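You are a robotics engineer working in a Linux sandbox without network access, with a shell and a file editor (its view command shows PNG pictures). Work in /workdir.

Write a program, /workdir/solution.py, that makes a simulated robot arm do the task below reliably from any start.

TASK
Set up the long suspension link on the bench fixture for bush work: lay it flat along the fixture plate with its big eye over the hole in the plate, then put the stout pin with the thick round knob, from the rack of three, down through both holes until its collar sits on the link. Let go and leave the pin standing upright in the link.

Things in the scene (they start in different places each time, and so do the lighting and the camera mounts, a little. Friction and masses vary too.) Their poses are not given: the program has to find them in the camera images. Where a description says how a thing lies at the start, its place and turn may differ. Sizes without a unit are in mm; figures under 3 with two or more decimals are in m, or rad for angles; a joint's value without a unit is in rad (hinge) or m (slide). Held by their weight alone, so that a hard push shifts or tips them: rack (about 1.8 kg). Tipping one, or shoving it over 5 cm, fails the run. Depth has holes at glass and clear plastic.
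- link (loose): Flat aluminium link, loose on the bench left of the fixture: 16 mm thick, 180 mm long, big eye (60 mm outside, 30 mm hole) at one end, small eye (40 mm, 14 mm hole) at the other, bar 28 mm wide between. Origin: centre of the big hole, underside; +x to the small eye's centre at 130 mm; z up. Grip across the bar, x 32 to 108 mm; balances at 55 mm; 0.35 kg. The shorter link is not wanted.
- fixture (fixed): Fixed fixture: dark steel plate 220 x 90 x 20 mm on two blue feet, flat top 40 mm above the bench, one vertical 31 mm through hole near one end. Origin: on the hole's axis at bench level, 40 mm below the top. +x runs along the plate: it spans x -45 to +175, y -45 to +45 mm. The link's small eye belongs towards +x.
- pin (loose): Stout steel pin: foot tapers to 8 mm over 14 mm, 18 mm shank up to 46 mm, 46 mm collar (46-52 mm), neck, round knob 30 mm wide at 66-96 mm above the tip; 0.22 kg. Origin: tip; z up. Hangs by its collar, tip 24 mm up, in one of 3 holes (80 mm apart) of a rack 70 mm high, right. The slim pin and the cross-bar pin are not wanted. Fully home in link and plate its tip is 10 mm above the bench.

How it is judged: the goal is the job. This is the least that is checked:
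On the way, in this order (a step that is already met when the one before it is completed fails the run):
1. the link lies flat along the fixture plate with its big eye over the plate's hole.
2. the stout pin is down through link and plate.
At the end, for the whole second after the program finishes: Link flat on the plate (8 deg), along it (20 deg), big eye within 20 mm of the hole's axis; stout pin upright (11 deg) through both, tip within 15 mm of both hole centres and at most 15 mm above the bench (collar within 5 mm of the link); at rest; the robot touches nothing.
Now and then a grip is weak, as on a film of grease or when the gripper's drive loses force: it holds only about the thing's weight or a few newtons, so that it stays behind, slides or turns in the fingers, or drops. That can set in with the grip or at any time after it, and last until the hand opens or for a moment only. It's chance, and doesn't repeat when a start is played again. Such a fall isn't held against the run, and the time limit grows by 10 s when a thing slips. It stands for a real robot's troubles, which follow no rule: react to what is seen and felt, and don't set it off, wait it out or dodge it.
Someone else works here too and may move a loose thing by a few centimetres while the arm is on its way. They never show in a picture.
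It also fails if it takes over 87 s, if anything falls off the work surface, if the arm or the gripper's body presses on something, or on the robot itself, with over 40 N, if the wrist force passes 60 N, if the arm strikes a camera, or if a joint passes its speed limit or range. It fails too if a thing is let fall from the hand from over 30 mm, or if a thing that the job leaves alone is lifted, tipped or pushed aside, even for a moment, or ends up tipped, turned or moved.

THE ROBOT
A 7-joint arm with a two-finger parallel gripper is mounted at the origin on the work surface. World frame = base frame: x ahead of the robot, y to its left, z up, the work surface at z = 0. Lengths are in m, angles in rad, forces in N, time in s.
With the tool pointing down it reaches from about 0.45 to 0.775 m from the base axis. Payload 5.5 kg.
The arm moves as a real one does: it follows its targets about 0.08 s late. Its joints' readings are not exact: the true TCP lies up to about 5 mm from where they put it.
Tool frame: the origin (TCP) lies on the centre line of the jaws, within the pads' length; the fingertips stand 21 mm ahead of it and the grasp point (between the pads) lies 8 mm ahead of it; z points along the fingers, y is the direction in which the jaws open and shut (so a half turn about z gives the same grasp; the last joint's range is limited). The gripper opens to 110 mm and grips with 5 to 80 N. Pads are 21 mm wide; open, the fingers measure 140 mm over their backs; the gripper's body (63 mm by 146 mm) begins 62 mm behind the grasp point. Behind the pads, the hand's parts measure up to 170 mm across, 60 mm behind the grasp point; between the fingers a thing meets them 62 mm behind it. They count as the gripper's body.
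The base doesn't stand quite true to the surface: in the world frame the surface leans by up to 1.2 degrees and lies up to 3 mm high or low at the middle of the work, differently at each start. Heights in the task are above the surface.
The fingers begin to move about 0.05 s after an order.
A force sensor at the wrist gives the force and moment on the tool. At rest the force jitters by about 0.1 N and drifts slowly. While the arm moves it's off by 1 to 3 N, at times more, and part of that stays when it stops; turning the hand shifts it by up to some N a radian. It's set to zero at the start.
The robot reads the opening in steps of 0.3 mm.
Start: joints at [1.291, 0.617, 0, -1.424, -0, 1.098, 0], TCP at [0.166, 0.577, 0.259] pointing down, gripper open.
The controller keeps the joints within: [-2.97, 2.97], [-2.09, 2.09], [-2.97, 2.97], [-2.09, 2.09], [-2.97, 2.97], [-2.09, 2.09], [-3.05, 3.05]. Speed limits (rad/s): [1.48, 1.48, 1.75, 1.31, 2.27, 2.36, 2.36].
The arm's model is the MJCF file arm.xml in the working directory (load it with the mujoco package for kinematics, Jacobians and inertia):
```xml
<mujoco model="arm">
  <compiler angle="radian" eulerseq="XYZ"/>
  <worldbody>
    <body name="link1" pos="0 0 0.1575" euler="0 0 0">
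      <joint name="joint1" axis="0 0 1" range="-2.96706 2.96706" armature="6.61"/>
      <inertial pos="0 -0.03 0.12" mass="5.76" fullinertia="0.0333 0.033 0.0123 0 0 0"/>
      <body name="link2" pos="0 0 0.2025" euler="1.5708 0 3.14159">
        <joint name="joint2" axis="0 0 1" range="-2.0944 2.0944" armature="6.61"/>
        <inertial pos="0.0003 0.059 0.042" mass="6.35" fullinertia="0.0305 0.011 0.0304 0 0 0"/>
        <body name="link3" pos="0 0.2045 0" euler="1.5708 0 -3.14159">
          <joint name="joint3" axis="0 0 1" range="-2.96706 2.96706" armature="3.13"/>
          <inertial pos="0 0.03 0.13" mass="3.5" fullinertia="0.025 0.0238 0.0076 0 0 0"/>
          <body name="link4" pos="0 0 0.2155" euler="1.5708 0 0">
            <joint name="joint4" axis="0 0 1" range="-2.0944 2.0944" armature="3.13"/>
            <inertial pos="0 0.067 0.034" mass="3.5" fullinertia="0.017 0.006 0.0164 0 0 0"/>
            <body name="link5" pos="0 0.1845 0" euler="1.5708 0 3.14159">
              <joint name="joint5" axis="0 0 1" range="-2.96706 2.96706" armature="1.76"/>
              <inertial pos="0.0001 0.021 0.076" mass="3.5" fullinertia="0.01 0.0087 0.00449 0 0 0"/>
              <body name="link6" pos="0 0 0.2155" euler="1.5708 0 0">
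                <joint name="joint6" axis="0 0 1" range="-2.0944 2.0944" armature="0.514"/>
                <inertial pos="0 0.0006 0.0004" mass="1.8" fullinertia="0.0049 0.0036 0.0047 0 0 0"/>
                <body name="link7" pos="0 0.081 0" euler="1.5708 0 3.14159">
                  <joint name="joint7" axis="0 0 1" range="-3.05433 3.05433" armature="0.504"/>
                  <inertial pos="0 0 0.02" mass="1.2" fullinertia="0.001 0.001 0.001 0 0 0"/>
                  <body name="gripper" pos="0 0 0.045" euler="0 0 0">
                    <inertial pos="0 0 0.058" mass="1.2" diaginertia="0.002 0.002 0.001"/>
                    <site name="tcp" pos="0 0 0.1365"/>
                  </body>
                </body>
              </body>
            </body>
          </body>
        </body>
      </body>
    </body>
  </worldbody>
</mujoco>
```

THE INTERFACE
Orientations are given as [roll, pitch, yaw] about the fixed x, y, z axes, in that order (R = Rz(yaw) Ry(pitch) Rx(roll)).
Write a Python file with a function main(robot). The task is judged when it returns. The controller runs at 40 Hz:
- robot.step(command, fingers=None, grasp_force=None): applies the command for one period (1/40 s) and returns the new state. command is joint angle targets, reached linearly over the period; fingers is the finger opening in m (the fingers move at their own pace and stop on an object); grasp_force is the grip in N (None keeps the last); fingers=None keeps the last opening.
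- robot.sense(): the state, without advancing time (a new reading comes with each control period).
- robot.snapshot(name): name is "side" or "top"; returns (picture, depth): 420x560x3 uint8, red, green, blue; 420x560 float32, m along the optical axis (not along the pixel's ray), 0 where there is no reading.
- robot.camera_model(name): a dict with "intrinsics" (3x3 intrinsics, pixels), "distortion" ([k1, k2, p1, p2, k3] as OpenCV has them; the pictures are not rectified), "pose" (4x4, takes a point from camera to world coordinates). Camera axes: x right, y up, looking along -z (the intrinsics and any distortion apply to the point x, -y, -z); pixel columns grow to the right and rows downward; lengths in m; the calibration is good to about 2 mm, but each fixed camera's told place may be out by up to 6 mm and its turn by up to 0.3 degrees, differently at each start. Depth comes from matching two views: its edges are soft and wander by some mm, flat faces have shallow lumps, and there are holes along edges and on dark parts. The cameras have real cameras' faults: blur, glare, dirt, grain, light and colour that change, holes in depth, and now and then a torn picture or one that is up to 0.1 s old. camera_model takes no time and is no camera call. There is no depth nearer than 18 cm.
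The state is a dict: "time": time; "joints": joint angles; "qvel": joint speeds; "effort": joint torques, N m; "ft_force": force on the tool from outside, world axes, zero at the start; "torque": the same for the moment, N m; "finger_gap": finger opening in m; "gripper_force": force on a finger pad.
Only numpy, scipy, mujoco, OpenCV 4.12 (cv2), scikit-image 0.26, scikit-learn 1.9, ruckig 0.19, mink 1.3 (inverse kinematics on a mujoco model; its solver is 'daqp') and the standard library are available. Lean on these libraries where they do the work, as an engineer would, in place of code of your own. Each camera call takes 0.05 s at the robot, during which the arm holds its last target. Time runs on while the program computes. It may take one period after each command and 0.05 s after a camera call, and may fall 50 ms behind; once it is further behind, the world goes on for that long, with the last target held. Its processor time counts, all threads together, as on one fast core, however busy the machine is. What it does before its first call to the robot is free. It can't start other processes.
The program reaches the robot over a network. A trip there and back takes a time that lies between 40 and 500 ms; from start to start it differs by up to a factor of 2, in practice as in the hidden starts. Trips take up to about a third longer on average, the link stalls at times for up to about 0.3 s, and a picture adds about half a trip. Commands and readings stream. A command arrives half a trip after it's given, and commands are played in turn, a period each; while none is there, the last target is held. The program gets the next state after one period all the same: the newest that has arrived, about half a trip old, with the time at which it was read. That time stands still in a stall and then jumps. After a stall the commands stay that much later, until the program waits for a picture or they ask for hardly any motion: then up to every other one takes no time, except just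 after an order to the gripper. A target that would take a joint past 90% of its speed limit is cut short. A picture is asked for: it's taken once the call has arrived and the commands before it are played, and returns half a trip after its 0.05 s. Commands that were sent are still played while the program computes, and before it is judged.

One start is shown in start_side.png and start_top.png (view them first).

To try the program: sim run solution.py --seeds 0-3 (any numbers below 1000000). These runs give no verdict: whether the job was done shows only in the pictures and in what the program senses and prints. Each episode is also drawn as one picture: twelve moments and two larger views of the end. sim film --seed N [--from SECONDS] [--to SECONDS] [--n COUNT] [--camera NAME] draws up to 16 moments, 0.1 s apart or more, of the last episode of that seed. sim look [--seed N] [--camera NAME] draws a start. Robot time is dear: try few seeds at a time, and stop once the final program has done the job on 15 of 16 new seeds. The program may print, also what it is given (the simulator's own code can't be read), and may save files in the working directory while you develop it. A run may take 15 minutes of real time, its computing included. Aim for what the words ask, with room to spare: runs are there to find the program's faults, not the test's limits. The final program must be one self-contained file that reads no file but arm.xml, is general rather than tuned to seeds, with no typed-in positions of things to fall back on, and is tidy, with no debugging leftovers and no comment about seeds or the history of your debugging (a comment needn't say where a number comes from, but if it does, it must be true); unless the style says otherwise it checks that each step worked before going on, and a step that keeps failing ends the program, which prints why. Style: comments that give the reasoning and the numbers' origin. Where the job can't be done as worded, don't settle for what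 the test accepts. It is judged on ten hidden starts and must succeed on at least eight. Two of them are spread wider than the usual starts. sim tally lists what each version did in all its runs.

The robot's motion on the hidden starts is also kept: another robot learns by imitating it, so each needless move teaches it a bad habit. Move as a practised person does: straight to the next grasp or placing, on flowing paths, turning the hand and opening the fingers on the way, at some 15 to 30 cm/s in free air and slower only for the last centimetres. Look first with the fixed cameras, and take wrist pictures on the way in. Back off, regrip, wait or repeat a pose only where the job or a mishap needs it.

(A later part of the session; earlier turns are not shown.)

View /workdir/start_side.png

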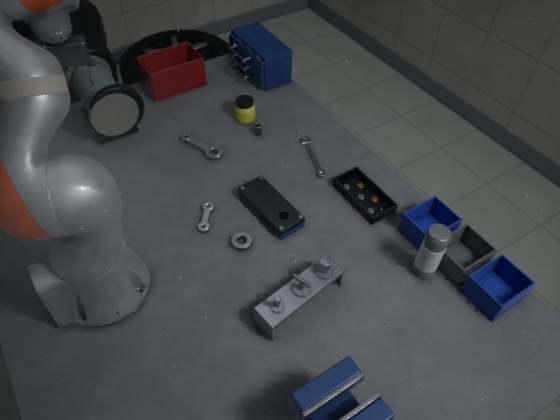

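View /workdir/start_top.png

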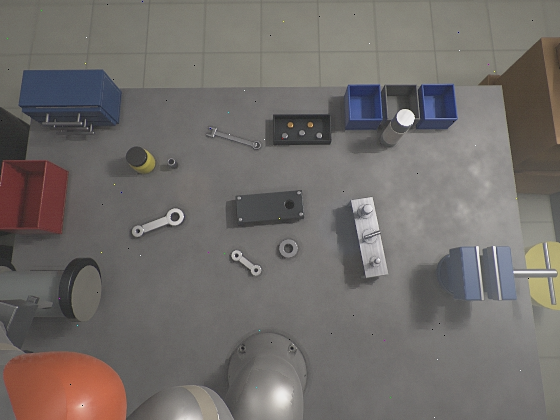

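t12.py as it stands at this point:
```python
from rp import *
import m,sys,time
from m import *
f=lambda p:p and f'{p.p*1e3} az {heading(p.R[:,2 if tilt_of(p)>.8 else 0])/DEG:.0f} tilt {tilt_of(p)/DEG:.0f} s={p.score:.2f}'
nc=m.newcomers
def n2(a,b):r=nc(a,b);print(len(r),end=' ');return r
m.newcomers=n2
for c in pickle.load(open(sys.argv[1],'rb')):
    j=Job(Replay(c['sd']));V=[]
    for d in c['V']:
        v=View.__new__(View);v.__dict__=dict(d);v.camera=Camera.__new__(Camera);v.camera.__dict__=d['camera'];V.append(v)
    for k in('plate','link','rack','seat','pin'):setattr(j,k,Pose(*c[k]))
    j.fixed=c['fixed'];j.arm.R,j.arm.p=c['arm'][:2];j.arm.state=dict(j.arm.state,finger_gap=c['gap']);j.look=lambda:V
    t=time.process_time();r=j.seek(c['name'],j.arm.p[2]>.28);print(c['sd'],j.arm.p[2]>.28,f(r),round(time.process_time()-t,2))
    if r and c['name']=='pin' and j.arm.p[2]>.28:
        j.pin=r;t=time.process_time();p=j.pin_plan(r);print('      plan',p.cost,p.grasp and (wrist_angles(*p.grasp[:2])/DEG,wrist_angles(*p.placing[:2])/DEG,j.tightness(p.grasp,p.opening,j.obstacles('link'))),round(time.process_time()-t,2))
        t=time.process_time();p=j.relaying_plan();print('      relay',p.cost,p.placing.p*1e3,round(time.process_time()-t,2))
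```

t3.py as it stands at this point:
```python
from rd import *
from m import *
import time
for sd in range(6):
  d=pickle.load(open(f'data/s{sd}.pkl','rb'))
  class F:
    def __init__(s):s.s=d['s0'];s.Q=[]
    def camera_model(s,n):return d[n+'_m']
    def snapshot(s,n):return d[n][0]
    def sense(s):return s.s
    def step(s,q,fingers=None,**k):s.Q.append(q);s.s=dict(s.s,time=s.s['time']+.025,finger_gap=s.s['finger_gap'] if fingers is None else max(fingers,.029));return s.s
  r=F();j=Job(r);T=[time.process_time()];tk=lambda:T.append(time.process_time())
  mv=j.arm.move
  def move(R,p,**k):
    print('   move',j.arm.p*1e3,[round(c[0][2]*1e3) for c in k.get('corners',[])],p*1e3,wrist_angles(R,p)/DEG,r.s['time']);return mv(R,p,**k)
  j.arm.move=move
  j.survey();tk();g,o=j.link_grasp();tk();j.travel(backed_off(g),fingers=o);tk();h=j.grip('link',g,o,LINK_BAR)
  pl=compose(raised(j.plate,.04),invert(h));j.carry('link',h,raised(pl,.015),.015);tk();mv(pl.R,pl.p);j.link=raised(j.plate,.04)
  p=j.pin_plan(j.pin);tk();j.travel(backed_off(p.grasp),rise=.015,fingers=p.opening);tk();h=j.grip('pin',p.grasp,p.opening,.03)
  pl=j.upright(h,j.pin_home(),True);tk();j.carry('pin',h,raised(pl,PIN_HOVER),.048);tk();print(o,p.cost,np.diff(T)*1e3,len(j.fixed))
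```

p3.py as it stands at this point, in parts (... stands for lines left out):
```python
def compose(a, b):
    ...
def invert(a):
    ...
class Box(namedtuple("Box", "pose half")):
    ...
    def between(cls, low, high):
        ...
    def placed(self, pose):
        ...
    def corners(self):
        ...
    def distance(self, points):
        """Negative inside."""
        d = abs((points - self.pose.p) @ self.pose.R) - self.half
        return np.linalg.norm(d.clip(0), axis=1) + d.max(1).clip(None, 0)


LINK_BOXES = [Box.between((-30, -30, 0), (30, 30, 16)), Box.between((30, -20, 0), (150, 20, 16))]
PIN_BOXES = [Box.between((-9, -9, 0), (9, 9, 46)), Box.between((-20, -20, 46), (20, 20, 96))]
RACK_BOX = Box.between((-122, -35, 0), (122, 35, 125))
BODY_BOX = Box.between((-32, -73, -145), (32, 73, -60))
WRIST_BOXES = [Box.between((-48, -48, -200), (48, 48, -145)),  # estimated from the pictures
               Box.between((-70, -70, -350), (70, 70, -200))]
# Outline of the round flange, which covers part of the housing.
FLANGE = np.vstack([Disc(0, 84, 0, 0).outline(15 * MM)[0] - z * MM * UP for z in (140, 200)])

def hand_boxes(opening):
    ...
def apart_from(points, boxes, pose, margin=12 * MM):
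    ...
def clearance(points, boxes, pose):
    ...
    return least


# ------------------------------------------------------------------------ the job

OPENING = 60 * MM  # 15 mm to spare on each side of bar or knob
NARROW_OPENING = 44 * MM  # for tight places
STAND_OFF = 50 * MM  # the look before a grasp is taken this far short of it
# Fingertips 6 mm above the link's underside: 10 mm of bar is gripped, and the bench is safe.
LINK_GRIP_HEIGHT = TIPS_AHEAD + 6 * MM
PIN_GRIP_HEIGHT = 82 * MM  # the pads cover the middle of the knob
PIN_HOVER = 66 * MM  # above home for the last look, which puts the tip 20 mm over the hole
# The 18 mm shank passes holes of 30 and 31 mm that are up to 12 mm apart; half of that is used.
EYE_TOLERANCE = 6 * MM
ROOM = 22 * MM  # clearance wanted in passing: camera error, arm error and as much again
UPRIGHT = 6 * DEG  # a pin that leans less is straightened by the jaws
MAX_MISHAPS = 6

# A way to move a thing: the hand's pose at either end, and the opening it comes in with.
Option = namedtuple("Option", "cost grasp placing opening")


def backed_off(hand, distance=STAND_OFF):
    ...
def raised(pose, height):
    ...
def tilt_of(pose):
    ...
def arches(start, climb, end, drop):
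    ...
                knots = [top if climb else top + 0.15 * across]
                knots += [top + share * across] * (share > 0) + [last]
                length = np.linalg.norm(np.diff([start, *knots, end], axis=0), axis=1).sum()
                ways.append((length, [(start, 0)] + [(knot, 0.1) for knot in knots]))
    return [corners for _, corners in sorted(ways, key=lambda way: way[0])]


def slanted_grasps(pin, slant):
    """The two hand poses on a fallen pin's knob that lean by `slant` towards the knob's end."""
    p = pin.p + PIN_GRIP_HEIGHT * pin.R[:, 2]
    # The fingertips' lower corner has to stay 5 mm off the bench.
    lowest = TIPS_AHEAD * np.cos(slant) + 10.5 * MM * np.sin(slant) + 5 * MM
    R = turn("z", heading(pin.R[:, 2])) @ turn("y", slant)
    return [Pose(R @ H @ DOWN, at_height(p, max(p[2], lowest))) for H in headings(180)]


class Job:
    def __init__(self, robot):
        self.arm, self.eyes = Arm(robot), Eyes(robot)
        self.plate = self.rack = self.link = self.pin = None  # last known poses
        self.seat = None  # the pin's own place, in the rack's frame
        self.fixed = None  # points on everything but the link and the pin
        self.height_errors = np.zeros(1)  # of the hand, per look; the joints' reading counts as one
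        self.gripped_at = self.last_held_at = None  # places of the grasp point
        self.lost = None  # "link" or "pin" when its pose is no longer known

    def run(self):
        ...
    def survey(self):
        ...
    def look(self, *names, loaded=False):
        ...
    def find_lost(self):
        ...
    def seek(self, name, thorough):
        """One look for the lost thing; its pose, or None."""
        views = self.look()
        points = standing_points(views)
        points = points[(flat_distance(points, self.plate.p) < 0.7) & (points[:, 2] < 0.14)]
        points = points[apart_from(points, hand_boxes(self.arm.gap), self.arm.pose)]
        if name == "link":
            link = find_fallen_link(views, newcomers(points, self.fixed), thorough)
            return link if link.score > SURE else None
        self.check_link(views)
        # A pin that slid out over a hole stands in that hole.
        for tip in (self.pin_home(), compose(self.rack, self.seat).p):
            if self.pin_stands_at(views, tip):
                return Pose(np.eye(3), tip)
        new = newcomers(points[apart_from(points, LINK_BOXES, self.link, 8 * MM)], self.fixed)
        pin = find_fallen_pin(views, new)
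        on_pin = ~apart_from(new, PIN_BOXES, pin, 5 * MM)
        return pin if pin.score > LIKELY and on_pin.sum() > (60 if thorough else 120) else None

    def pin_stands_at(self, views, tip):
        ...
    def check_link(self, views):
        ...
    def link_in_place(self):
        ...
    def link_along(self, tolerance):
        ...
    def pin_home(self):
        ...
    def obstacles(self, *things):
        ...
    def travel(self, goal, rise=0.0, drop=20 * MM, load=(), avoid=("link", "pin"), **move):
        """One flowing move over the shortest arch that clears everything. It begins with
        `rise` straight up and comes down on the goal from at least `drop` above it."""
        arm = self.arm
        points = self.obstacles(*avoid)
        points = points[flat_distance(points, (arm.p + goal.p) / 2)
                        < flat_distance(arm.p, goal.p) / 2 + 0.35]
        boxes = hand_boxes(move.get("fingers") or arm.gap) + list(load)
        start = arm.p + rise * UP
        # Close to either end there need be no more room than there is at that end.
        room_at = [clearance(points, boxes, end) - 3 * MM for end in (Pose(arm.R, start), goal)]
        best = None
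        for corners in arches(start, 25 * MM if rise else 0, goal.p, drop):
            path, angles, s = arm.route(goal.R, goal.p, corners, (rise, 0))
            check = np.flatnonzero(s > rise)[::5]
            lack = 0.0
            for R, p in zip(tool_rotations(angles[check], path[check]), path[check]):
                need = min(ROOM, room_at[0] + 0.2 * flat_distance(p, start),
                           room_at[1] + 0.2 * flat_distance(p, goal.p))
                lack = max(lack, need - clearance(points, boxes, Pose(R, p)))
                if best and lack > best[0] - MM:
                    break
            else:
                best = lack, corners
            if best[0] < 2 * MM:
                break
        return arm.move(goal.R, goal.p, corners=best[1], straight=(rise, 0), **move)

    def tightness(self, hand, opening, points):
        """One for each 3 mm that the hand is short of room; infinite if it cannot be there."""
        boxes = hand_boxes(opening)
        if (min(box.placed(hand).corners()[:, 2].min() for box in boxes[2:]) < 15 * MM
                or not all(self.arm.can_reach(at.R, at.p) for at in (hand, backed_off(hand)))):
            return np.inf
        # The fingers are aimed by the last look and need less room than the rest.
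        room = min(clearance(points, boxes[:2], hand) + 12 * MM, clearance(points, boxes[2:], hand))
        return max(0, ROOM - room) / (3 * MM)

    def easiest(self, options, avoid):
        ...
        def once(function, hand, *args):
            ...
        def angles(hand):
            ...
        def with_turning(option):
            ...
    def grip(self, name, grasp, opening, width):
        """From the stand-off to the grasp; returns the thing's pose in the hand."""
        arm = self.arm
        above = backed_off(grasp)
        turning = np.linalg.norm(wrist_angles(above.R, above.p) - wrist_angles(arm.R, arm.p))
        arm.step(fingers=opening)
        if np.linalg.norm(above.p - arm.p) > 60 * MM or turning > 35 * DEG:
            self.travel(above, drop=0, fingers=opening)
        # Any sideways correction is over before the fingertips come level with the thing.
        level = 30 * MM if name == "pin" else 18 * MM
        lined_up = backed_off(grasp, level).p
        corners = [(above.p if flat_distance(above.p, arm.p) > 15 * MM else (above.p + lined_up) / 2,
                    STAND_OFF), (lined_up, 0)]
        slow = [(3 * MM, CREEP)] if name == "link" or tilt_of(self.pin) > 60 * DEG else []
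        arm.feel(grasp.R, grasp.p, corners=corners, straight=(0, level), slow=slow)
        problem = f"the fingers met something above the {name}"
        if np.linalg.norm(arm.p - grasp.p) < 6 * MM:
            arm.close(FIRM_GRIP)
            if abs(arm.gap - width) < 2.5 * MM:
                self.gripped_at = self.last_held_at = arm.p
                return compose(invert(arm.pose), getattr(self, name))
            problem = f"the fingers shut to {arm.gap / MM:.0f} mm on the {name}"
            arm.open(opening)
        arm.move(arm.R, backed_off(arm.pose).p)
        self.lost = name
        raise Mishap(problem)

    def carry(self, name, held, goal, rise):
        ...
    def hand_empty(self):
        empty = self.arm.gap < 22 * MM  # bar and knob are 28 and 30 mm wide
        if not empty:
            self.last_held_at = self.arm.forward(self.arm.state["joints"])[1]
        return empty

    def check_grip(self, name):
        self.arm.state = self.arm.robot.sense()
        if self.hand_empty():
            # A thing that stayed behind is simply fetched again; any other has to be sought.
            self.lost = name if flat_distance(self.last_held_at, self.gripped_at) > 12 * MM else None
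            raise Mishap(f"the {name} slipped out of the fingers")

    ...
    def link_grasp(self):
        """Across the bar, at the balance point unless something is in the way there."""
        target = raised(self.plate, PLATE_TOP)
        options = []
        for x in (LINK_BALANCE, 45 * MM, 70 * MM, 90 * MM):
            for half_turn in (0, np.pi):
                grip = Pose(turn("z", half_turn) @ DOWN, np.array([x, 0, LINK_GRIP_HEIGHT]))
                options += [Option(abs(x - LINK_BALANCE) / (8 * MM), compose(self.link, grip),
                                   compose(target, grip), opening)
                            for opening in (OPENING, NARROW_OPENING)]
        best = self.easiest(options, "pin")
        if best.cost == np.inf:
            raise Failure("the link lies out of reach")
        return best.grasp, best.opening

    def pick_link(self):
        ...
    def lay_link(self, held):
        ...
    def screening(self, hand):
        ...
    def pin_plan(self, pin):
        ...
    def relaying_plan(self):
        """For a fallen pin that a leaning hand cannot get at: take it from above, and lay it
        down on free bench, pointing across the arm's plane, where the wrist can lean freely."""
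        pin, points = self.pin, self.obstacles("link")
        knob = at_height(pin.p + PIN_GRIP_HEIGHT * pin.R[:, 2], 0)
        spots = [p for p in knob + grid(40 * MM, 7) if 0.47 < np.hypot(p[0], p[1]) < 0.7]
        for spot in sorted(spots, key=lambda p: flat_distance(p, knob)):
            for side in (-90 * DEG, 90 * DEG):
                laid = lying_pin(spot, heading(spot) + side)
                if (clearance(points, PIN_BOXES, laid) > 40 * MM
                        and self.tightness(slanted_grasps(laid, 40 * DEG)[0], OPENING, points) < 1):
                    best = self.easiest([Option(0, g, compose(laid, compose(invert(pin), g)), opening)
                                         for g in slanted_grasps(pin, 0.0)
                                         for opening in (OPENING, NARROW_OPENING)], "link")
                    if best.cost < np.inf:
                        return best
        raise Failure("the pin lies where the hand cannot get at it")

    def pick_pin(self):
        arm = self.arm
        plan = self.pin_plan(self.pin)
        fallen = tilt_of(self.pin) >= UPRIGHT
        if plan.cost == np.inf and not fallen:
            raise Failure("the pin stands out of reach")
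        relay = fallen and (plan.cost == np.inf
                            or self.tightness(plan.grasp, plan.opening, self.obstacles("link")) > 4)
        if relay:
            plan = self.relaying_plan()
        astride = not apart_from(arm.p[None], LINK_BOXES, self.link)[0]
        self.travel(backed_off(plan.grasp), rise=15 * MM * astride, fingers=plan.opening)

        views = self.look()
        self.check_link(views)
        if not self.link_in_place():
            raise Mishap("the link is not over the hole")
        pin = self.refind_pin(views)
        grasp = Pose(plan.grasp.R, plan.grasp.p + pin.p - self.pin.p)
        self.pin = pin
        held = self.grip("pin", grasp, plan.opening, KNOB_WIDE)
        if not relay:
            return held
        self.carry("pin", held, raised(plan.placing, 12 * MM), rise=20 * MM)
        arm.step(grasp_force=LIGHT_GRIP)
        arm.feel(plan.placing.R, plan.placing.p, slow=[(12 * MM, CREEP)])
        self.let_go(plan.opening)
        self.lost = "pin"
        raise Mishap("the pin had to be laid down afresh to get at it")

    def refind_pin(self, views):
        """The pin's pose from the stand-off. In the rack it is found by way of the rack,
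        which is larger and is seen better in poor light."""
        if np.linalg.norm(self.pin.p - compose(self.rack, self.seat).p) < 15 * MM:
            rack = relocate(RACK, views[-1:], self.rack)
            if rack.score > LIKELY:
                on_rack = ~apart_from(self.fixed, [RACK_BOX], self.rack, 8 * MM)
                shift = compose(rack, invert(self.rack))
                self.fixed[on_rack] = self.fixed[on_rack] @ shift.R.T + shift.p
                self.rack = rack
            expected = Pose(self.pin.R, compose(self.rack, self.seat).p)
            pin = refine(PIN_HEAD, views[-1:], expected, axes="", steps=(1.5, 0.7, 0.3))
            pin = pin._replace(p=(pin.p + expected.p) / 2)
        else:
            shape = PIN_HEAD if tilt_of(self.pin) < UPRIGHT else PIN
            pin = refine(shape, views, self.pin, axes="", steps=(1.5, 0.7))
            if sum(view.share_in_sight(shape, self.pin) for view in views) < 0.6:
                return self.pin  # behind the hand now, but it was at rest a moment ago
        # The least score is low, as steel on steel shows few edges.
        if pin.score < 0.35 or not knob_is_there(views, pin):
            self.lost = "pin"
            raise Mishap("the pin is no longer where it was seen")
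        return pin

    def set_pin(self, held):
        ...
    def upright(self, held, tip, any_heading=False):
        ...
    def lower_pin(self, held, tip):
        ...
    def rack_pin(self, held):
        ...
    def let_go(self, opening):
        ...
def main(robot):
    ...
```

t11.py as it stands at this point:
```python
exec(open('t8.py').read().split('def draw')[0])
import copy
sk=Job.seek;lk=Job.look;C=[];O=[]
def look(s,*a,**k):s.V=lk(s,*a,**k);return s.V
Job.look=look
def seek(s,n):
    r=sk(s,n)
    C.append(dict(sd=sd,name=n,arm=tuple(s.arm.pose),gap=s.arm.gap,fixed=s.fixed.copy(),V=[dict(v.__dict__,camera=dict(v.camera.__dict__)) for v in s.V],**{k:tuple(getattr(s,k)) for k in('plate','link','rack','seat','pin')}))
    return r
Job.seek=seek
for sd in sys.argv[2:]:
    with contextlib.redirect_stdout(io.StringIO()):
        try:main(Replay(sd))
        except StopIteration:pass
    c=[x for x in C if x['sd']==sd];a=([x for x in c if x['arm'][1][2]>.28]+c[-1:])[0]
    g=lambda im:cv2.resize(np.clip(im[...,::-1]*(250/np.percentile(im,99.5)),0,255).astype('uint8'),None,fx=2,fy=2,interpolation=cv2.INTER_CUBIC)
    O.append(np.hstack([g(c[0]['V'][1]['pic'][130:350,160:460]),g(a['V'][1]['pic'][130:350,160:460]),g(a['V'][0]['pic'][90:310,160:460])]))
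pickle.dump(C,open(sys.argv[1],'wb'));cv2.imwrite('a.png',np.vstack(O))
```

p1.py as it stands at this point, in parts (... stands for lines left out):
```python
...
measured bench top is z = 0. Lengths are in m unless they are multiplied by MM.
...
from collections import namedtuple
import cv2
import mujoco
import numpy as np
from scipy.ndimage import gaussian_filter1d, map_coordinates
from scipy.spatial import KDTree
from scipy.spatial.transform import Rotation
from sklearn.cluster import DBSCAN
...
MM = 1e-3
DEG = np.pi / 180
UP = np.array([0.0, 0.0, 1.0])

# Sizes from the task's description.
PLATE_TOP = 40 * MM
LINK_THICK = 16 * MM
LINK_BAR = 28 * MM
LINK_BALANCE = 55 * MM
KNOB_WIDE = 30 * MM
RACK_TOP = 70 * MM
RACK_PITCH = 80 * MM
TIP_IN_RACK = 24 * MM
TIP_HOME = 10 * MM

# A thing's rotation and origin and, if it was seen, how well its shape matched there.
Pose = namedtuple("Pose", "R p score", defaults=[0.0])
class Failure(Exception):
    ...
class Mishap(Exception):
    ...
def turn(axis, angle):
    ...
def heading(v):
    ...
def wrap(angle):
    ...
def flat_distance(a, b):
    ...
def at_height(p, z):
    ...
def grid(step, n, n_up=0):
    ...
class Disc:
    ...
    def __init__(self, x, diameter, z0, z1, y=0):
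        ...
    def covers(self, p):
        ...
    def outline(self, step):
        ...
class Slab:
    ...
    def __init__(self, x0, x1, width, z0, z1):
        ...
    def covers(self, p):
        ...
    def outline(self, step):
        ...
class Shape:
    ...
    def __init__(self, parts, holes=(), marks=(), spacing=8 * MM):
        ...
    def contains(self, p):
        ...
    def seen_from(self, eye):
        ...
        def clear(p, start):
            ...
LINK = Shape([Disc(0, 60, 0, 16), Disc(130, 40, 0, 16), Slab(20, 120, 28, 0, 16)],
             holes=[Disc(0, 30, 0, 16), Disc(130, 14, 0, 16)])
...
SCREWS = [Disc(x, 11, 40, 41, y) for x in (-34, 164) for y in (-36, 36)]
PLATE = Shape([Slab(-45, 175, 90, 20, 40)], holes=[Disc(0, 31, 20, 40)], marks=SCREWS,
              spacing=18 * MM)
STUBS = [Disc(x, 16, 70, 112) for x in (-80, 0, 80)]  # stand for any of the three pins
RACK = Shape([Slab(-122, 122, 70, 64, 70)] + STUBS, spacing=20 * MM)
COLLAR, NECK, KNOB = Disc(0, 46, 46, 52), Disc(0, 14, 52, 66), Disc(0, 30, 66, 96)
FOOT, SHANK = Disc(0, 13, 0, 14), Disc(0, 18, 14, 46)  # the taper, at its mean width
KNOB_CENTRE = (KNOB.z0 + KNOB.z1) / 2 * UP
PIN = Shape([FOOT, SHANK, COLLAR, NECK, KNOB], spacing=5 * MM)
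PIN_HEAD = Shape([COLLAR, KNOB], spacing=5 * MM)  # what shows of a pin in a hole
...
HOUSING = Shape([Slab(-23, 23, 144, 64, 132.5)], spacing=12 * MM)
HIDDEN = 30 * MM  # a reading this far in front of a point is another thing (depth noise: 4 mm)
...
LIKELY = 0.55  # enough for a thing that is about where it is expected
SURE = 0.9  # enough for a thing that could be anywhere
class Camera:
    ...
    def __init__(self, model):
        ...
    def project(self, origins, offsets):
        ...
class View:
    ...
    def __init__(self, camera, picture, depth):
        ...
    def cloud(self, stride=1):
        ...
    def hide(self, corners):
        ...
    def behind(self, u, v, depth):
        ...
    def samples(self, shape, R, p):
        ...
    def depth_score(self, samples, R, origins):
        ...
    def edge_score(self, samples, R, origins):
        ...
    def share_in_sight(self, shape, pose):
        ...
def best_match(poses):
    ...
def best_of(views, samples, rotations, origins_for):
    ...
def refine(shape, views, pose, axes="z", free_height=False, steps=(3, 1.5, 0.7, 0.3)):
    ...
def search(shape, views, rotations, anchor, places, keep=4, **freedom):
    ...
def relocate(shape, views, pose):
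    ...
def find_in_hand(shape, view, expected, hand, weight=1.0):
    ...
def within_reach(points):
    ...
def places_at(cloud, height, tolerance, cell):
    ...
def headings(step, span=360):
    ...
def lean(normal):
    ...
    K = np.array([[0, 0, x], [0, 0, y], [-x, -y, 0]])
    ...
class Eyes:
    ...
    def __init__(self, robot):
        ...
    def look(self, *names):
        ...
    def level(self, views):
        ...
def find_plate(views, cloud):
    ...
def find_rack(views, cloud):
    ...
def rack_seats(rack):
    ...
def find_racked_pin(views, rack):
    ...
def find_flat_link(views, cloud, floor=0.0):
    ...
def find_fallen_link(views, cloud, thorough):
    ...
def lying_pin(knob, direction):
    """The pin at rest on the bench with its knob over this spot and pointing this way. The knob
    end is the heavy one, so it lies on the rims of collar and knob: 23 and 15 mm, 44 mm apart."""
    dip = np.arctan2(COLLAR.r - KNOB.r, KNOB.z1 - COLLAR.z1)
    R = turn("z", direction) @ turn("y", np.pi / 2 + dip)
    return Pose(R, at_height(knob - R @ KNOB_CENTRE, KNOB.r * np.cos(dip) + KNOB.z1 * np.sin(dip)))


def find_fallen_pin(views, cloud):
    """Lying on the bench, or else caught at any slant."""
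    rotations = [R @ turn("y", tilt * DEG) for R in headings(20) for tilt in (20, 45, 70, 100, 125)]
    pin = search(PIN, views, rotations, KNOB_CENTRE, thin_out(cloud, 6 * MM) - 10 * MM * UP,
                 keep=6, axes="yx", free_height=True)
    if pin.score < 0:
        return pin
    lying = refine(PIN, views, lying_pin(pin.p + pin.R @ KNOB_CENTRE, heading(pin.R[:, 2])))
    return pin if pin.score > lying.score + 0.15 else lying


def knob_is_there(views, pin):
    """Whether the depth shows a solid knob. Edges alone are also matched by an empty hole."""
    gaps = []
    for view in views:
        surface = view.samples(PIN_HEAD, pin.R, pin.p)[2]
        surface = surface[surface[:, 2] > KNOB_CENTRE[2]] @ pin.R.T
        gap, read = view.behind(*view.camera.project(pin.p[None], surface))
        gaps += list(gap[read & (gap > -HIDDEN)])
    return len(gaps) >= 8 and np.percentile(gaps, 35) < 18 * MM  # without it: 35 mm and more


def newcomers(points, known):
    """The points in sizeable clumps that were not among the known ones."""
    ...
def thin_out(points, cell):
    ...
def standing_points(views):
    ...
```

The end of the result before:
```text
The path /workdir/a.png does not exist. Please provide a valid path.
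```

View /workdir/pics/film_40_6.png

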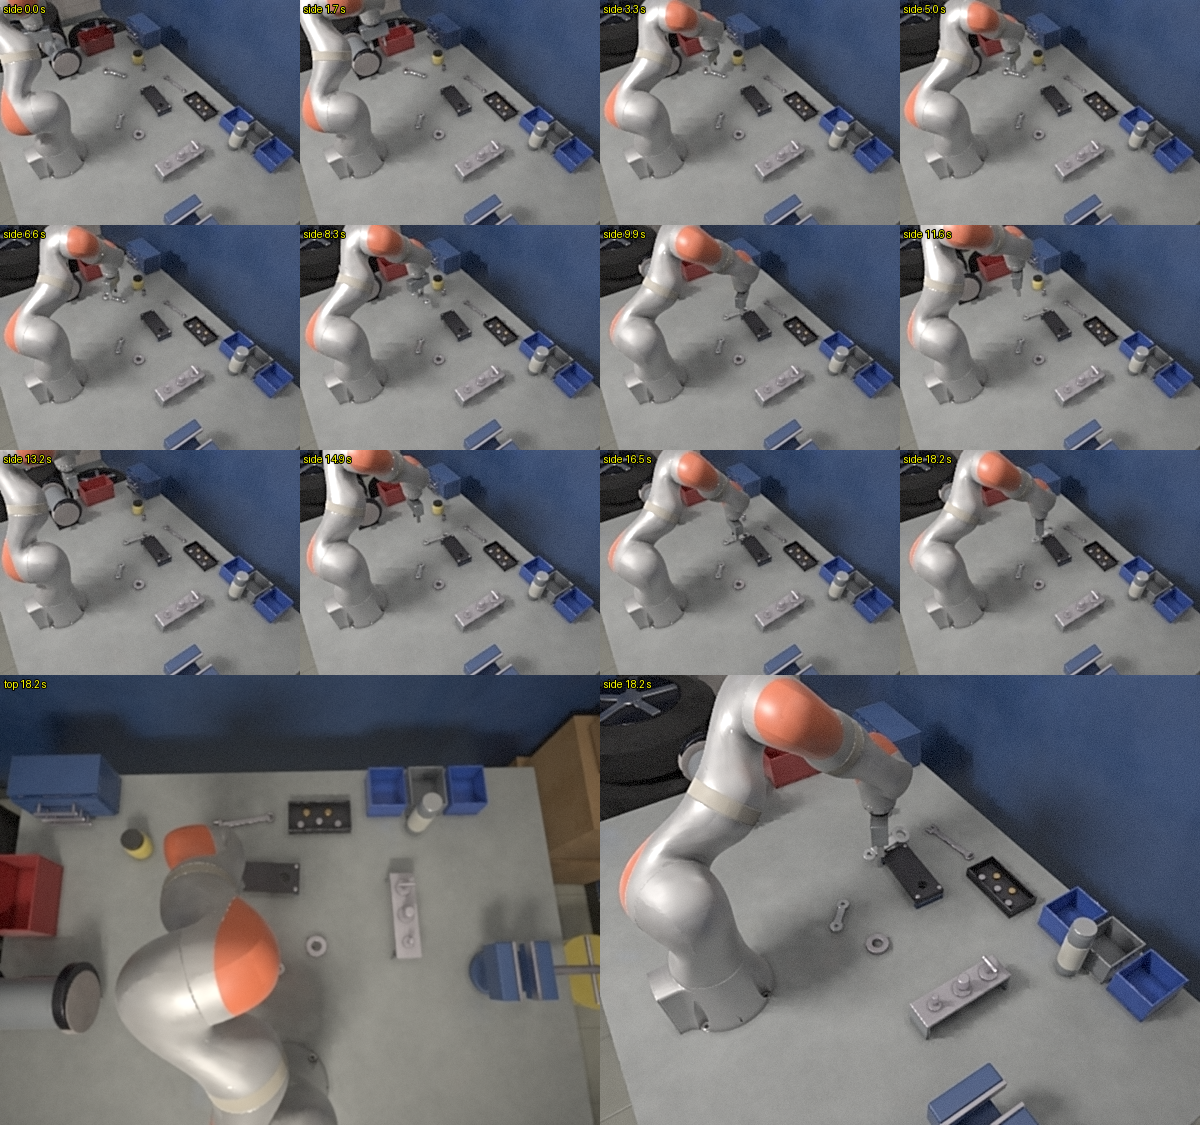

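```bash
cd /workdir; sed -i 's/def seek(s,n):/def seek(s,n,thorough):/;s/r=sk(s,n)/r=sk(s,n,thorough)/' t11.py; python t11.py data/seeks2.pkl e4 e5
python - <<'E'
s=open('p3.py').read()
a=s.index("        start = arm.p + rise * UP");b=s.index("        return arm.move(goal.R, goal.p, corners")
s=s[:a]+'''
        def room(R, p):
            return clearance(points, boxes, Pose(R, p))

        while 0 < rise < 0.1 and room(arm.R, arm.p + rise * UP) < 4 * MM:
            rise += 10 * MM  # out of a tight place, straight up until free
        start = arm.p + rise * UP
        # Close to either end there need be no more room than there is at that end.
        room_at = [max(0, room(*end) - 3 * MM) for end in ((arm.R, start), (goal.R, goal.p))]
        best = np.inf, None
        for corners in arches(start, 25 * MM if rise else 0, goal.p, drop):
            path, angles, s = arm.route(goal.R, goal.p, corners, (rise, 0))
            check = np.flatnonzero(s > rise)[::3]
            lack = 0.0
            for R, p in zip(tool_rotations(angles[check], path[check]), path[check]):
                away = flat_distance(p, start), flat_distance(p, goal.p)
                if min(away) > 2 * MM:
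                    need = min(ROOM, *(r + 0.2 * d for r, d in zip(room_at, away)))
                    lack += max(0, need - room(R, p))
                if lack > 0.8 * best[0]:  # a longer way has to be clearly better
                    break
            else:
                best = lack, corners
            if best[0] < 8 * MM:
                break
'''+s[b:]
s=s.replace('''            if rack.score > LIKELY:
                on_rack''','''            if rack.score > LIKELY and flat_distance(rack.p, self.rack.p) > 10 * MM:
                on_rack''')
s=s.replace('''            expected = Pose(self.pin.R, compose(self.rack, self.seat).p)
''','''            expected = Pose(self.pin.R, compose(rack if rack.score > LIKELY else self.rack, self.seat).p)
''')
s=s.replace("pin.score < 0.35 or not knob_is_there","pin.score < 0.35 or tilt_of(pin) < UPRIGHT and not knob_is_there")
s=s.replace('''        points = points[apart_from(points, hand_boxes(self.arm.gap), self.arm.pose)]
''','''        points = points[apart_from(points, hand_boxes(self.arm.gap), self.arm.pose)
                        & apart_from(points, [RACK_BOX], self.rack, 10 * MM)]
''')
s=s.replace("RACK_BOX = Box.between((-122, -35, 0), (122, 35, 125))","RACK_BOX = Box.between((-122, -35, 0), (122, 35, 70))\nRACKED_PINS_BOX = Box.between((-105, -35, 70), (105, 35, 125))")
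s=s.replace("[RACK_BOX], self.rack, 8 * MM)","[RACK_BOX, RACKED_PINS_BOX], self.rack)")
open('p3.py','w').write(s)
E
cat p1.py p2.py p3.py > m.py; sed -i 's/^        t=time.process_time();p=j.relaying.*//' t12.py; python t12.py data/seeks2.pkl; cat p1.py p2.py p3.py dbg.py > m.py; python t3.py | grep -E "move|^0.06"
```

View /workdir/a.png

```text
134 e4 False None 0.33
155 e4 False None 0.35
269 e4 True [ 502.5 -314.4   31.9] az 60 tilt 100 s=0.60 0.35
      plan 8.951418393245762 (array([-49.7,   5.1,  84.2]), array([ 46.8,  18.4, 111.5]), np.float64(5.242722353767404)) 0.07
228 e4 True [ 503.7 -315.1   31.9] az 58 tilt 100 s=0.58 0.35
      plan 9.254335262579787 (array([-49.6,   6.5,  82.6]), array([ 47.3,  17.1, 109.9]), np.float64(5.613444764000402)) 0.07
171 e4 True [ 494.8 -317.    31.9] az 53 tilt 100 s=0.63 0.34
      plan 11.171662449398934 (array([-48.9,  10.2,  78.2]), array([ 48.6,  12.9, 104.8]), np.float64(7.726430587698766)) 0.06
155 e4 True [ 497.2 -312.3   31.9] az 53 tilt 100 s=0.68 0.34
      plan 9.91258450513975 (array([-48.8,  10.7,  77.6]), array([ 48.6,  12.8, 104.8]), np.float64(6.4688318764300075)) 0.06
572 e5 False [ 549.  -188.7   31.9] az 54 tilt 100 s=0.62 0.35
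497 e5 False [ 615.2 -101.5   31.9] az -127 tilt 100 s=0.84 0.36
553 e5 False [ 614.5 -101.8   31.9] az -126 tilt 100 s=0.89 0.35
216 e5 False [479.  -85.9  87.1] az -40 tilt 137 s=0.96 0.35
202 e5 False [478.5 -86.4  85.5] az -36 tilt 137 s=1.12 0.36
217 e5 False None 0.36
522 e5 False [549.2 -50.   31.9] az -107 tilt 100 s=0.87 0.37
556 e5 False [544.7 -47.3  31.9] az -103 tilt 100 s=0.90 0.37
248 e5 False [ 518.8 -138.6   31.9] az 69 tilt 100 s=0.78 0.36
513 e5 True [548.7 -49.9  31.9] az -108 tilt 100 s=0.87 0.35
      plan 5.778933186276855 (array([29.9, -2.3, 85.7]), array([-70.3,  -2.4,  92. ]), 0.0) 0.04
540 e5 True [542.4 -47.8  31.9] az -102 tilt 100 s=0.88 0.37
      plan 5.19696451126701 (array([30. ,  0.8, 91.6]), array([-68.8,  14.6,  78. ]), 0.0) 0.04
   move [164.8 579.6 241.6] [242, 297, 89] [506.2 274.7  69. ] [ 0.   0.  51.8] 0.0
   move [506.2 274.7  19. ] [34, 74, 94] [ 582.5 -120.2   74. ] [-0.  -0.  87.8] 4.850000000000001
   move [ 582.5 -120.2   59. ] [74, 99, 176] [ 515.9 -323.4  156. ] [ 0.   0.  72.1] 7.400000000000038
   move [ 515.9 -323.4  106. ] [154, 179, 178] [ 569.4 -173.6  158. ] [-0. -0. 77.] 11.12500000000009
0.06 0.4292386803121731 [294.1  23.9 102.8  69.3  25.4  15.3   9.1  13.6] 5677
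   move [161.4 576.9 242.2] [242, 297, 297, 89] [426.7 397.1  69. ] [  0.    0.  -56.7] 0.0
   move [426.7 397.1  19. ] [34, 74, 94] [469.3 102.9  74. ] [ 0.  -0.  90.3] 4.599999999999998
   move [469.3 102.9  59. ] [74, 99, 176] [ 471.8 -304.8  156. ] [ 0.   0.  72.9] 7.350000000000037
   move [ 471.8 -304.8  106. ] [154, 209, 209, 178] [481.3  49.3 158. ] [ 0.   0.  74.2] 11.7500000000001
0.06 0.5316862051770141 [286.5  19.8 176.9  57.9  28.3  23.1  10.2  59. ] 5917
   move [167.2 580.4 243.1] [243, 298, 298, 89] [584.1 407.8  69. ] [0. 0. 4.] 0.0
   move [584.1 407.8  19. ] [34, 59, 94] [ 511. -122.   74.] [-0.  -0.  91.6] 4.975000000000003
   move [ 511. -122.   59.] [74, 99, 176] [ 583.9 -295.1  156. ] [ 0.   0.  86.8] 8.000000000000046
   move [ 583.9 -295.1  106. ] [154, 179, 178] [ 499.7 -175.8  158. ] [-0.   0.  79.4] 11.650000000000098
0.06 0.38308075881111364 [290.6  20.2 123.9  64.3  21.9  11.5   8.   11.6] 5658
   move [171.  576.9 259.8] [260, 315, 89] [527.2 254.8  69. ] [  0.    0.  -74.3] 0.0
   move [527.2 254.8  19. ] [34, 74, 94] [614.9   7.5  74. ] [-0.   0.  91.4] 4.950000000000003
   move [614.9   7.5  59. ] [74, 99, 176] [ 447.5 -235.5  156. ] [ 0.   0.  87.8] 7.850000000000044
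   move [ 447.5 -235.5  106. ] [154, 209, 178] [616.9 -47.4 158. ] [-0.   0.  64.4] 11.875000000000101
0.06 0.5201696712211948 [292.   27.  100.1  44.5  23.2  15.4   8.5  30.4] 5412
   move [162.7 576.1 246.4] [246, 276, 276, 89] [555.4 393.5  69. ] [  0.    0.  -36.6] 0.0
   move [555.4 393.5  19. ] [34, 59, 94] [592.8 -62.1  74. ] [ 0.  -0.  84.3] 4.825000000000001
   move [592.8 -62.1  59. ] [74, 99, 176] [ 587.  -300.6  156. ] [ 0.   0.  67.1] 7.625000000000041
   move [ 587.  -300.6  106. ] [154, 209, 209, 178] [ 581.7 -115.9  158. ] [ 0.   0.  71.3] 11.450000000000095
0.06 0.42878522665094854 [297.5  25.7  89.6  59.8  31.1  13.6   8.7  34.5] 5554
   move [166.  581.2 240.9] [241, 271, 271, 169] [471.6 427.6  69. ] [ 0.   0.  -0.6] 0.0
   move [471.6 427.6  19. ] [34, 59, 94] [669.5  49.9  74. ] [-0.  -0.  79.6] 4.599999999999998
   move [669.5  49.9  59. ] [74, 99, 176] [ 514.9 -266.4  156. ] [ 0.   0.  67.4] 7.225000000000035
   move [ 514.9 -266.4  106. ] [154, 194, 178] [663.6  -4.8 158. ] [-0.   0.  60.4] 11.450000000000095
0.06 0.4027309806607822 [315.7  31.2 176.3  55.3  24.3  18.2   9.3  27.3] 5704
```

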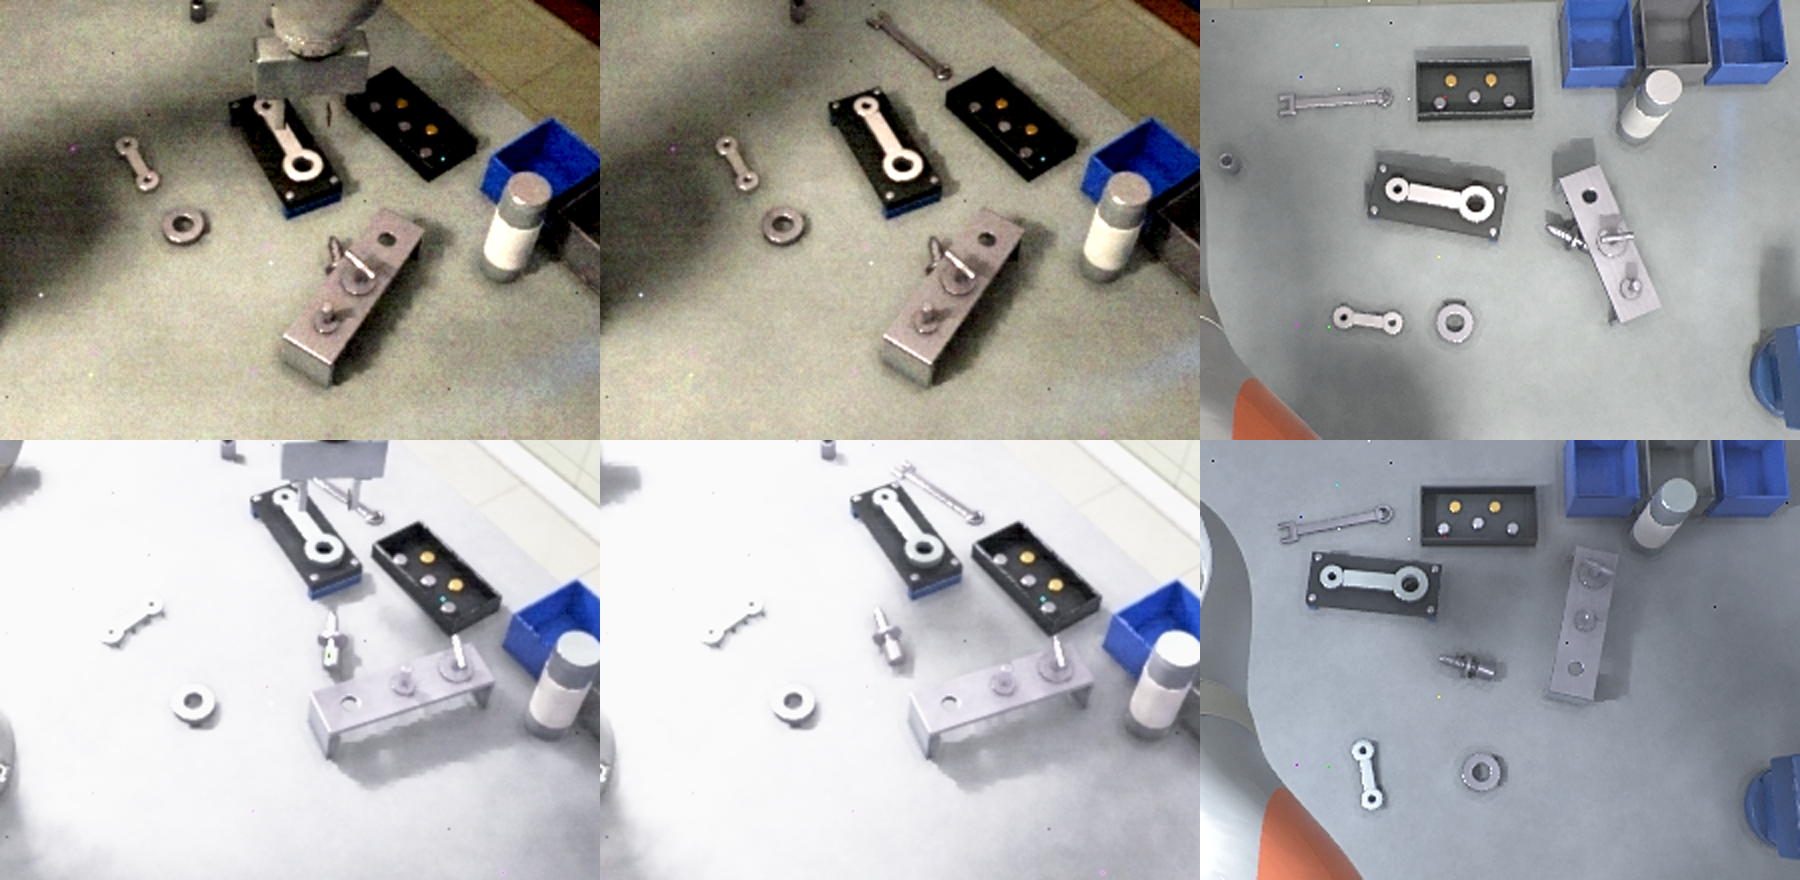

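```bash
cd /workdir; python - <<'E'
s=open('p1.py').read()
a=s.index("def find_fallen_pin");b=s.index("def knob_is_there")
s=s[:a]+'''def find_fallen_pin(views, cloud):
    """Lying on the bench, or else caught at any slant."""
    places = thin_out(cloud, 6 * MM)
    rotations = [R @ turn("y", tilt * DEG) for R in headings(20) for tilt in (20, 45, 70, 100, 125)]
    caught = search(PIN, views, rotations, KNOB_CENTRE, places - 10 * MM * UP,
                    keep=6, axes="yx", free_height=True)
    if len(places) == 0:
        return caught
    trials = []
    for direction in np.arange(0, 360, 15) * DEG:
        R, p, _ = lying_pin(np.zeros(3), direction)
        tips = (places - COLLAR.z1 * R[:, 2]) * [1, 1, 0] + p[2] * UP  # its collar at each place
        samples = [v.samples(PIN, R, places.mean(0)) for v in views]
        trials.append(best_of(views, samples, [R], lambda _: tips))
    lying = refine(PIN, views, best_match(trials))
    return caught if caught.score > max(lying.score + 0.15, 0.75) else lying


'''+s[b:]
s=s.replace("KNOB_WIDE = 30 * MM\n","")
open('p1.py','w').write(s)

s=open('p3.py').read()
s=s.replace('''        new = newcomers(points[apart''','''        if not thorough:
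            return None  # half hidden by the hand, a pin on its side is too easily mistaken
        new = newcomers(points[apart''').replace("(60 if thorough else 120)","60")
s=s.replace('''def slanted_grasps(pin, slant):
    """The two hand poses on a fallen pin's knob that lean by `slant` towards the knob's end."""
    p = pin.p + PIN_GRIP_HEIGHT * pin.R[:, 2]''','''def slanted_grasps(pin, slant, from_tip=PIN_GRIP_HEIGHT):
    """The two hand poses on a fallen pin that lean by `slant` towards the knob's end."""
    p = pin.p + from_tip * pin.R[:, 2]''')
s=s.replace('''        spots = [p for''','''        grasps = slanted_grasps(pin, 0.0) + slanted_grasps(pin, 0.0, SHANK_GRIP_HEIGHT)
        grasps = [g for g in grasps if self.tightness(g, NARROW_OPENING, points) < NO_ROOM]
        spots = [p for''')
s=s.replace('''                                         for g in slanted_grasps(pin, 0.0)
                                         for opening in (OPENING, NARROW_OPENING)], "link")''','''                                         for g in grasps for opening in OPENINGS], "link")''')
s=s.replace("for opening in (OPENING, NARROW_OPENING)","for opening in OPENINGS").replace("STAND_OFF = 50","OPENINGS = OPENING, NARROW_OPENING\nSTAND_OFF = 50")
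s=s.replace("if (clearance(points, PIN_BOXES, laid)","if (grasps and clearance(points, PIN_BOXES, laid)")
s=s.replace("PIN_HOVER = 66","SHANK_GRIP_HEIGHT = 26 * MM  # for a fallen pin whose knob cannot be reached\nPIN_HOVER = 66")
s=s.replace("UPRIGHT = 6","NO_ROOM = 6  # the tightness of fingers that overlap something by more than its soft depth edge\nUPRIGHT = 6")
s=s.replace('''        room = min(clearance(points, boxes[:2], hand) + 12 * MM, clearance(points, boxes[2:], hand))
''','''        # What stands above the thing must not be between them either.
        y = opening / 2 / MM
        fingers = boxes[:2] + [Box.between((-10.5, -y, -62), (10.5, y, -25))]
        room = min(clearance(points, fingers, hand) + 12 * MM, clearance(points, boxes[2:], hand))
''')
s=s.replace('''        held = self.grip("pin", grasp, plan.opening, KNOB_WIDE)
        if not relay:
            return held
''','''        part = KNOB if np.linalg.norm(grasp.p - pin.p) > COLLAR.z1 else SHANK
        held = self.grip("pin", grasp, plan.opening, 2 * part.r)
        if relay:
            self.relay_pin(held, plan)
        return held

    def relay_pin(self, held, plan):
        arm = self.arm
        # A knob that has rolled under the rack is first drawn out, tip foremost.
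        knob, out = self.pin.p + KNOB.z1 * self.pin.R[:, 2], np.zeros(3)
        while not apart_from((knob + out)[None], [RACK_BOX], self.rack, KNOB.r)[0] and knob[2] < RACK_TOP:
            out -= 5 * MM * at_height(self.pin.R[:, 2], 0)
        if out.any():
            arm.move(arm.R, arm.p + out + 4 * MM * UP)
''')
s=s.replace("self.gripped_at = self.last_held_at = arm.p\n","self.gripped_at = self.last_held_at = arm.p\n                self.grip_width = width\n")
s=s.replace("empty = self.arm.gap < 22 * MM  # bar and knob are 28 and 30 mm wide","empty = self.arm.gap < self.grip_width - 6 * MM")
s=s.replace("        self.lost = None  #","        self.grip_width = None\n        self.lost = None  #")
s=s.replace("self.gripped_at) > 12 * MM","self.gripped_at) > 20 * MM")
open('p3.py','w').write(s)
E
cat p1.py p2.py p3.py > m.py; cat >> t12.py <<'E'
        try:p=j.relaying_plan();print('      relay',p.cost,np.linalg.norm(p.grasp.p-r.p),p.opening)
        except Failure as e:print(e)
E
for i in 1 2; do python t12.py data/seeks$i.pkl | grep -v "False None"|cut -c1-110; done
```

```text
491 d1 False [369.  244.1   0. ] az 32 tilt 0 s=1.06 0.21
412 d1 False [369.7 244.2   0. ] az 31 tilt 0 s=0.95 0.18
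1183 d1 True [370.8 245.1   0. ] az 38 tilt 0 s=1.43 0.19
1021 d1 True [371.3 244.9   0. ] az 38 tilt 0 s=1.43 0.19
1249 d2 True [524.3 -94.1  40. ] az 80 tilt 0 s=1.49 0.26
1459 d2 True [524.7 -93.8  40. ] az 80 tilt 0 s=1.61 0.28
637 d4 True [ 372.9 -208.3   31.9] az -46 tilt 100 s=0.81 0.44
      plan 18.975538922816202 (array([  7.3,  29.1, -14.1]), array([ 50.2, -49.2,  45.6]), np.float64(14.34004
      relay 2.9475506464683896 0.025999999999999992 0.06
571 d4 True [ 374.3 -206.9   31.9] az -47 tilt 100 s=0.79 0.45
      plan 18.8160371007783 (array([  8. ,  28.9, -15.4]), array([ -63. ,   31.2, -116.3]), np.float64(14.0071
      relay 2.9521811835716347 0.02600000000000002 0.06
552 d4 True [ 374.8 -205.6   31.9] az -48 tilt 100 s=0.79 0.43
      plan 18.519411321255163 (array([  8.4,  28.8, -16.2]), array([-69.8,   8.8, -97.2]), np.float64(13.63729
      relay 2.9293012142521766 0.026000000000000006 0.06
503 d5 True [ 644.7 -138.8   31.9] az -91 tilt 100 s=0.70 0.44
      plan 17.892770457737996 (array([ 28.5,   9.3, 108.1]), array([-70.3,   0.9,  89.3]), np.float64(12.67462
      relay 1.0775336070373847 0.025999999999999995 0.06
489 d5 True [ 641.3 -137.8   31.9] az -88 tilt 100 s=0.75 0.43
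      plan 17.674649096675104 (array([ 28.1,  10.4, 110.3]), array([-70.3,  -1.9,  91.6]), np.float64(12.46377
      relay 1.15333641763681 0.02599999999999999 0.06
269 e4 True [ 545.9 -228.2   31.9] az -111 tilt 100 s=0.60 0.35
      plan 20.734110639855377 (array([39.5,  6.3, 99. ]), array([-51.9,  30.7,  59.4]), np.float64(15.69815608
the pin lies where the hand cannot get at it
228 e4 True None 0.35
171 e4 True None 0.34
155 e4 True None 0.34
513 e5 True [549.  -50.1  31.9] az -109 tilt 100 s=0.87 0.36
      plan 5.770139865070948 (array([29.9, -2.6, 84.9]), array([-70.3,  -1.5,  91.2]), 0.0) 0.04
      relay 0.22092398720871653 0.08187127807801041 0.06
540 e5 True [549.4 -50.3  31.9] az -109 tilt 100 s=0.88 0.37
      plan 5.768489444616398 (array([29.9, -2.7, 84.8]), array([-70.3,  -1.4,  91.2]), 0.0) 0.04
      relay 0.2258037997848359 0.08187127807801041 0.06
```

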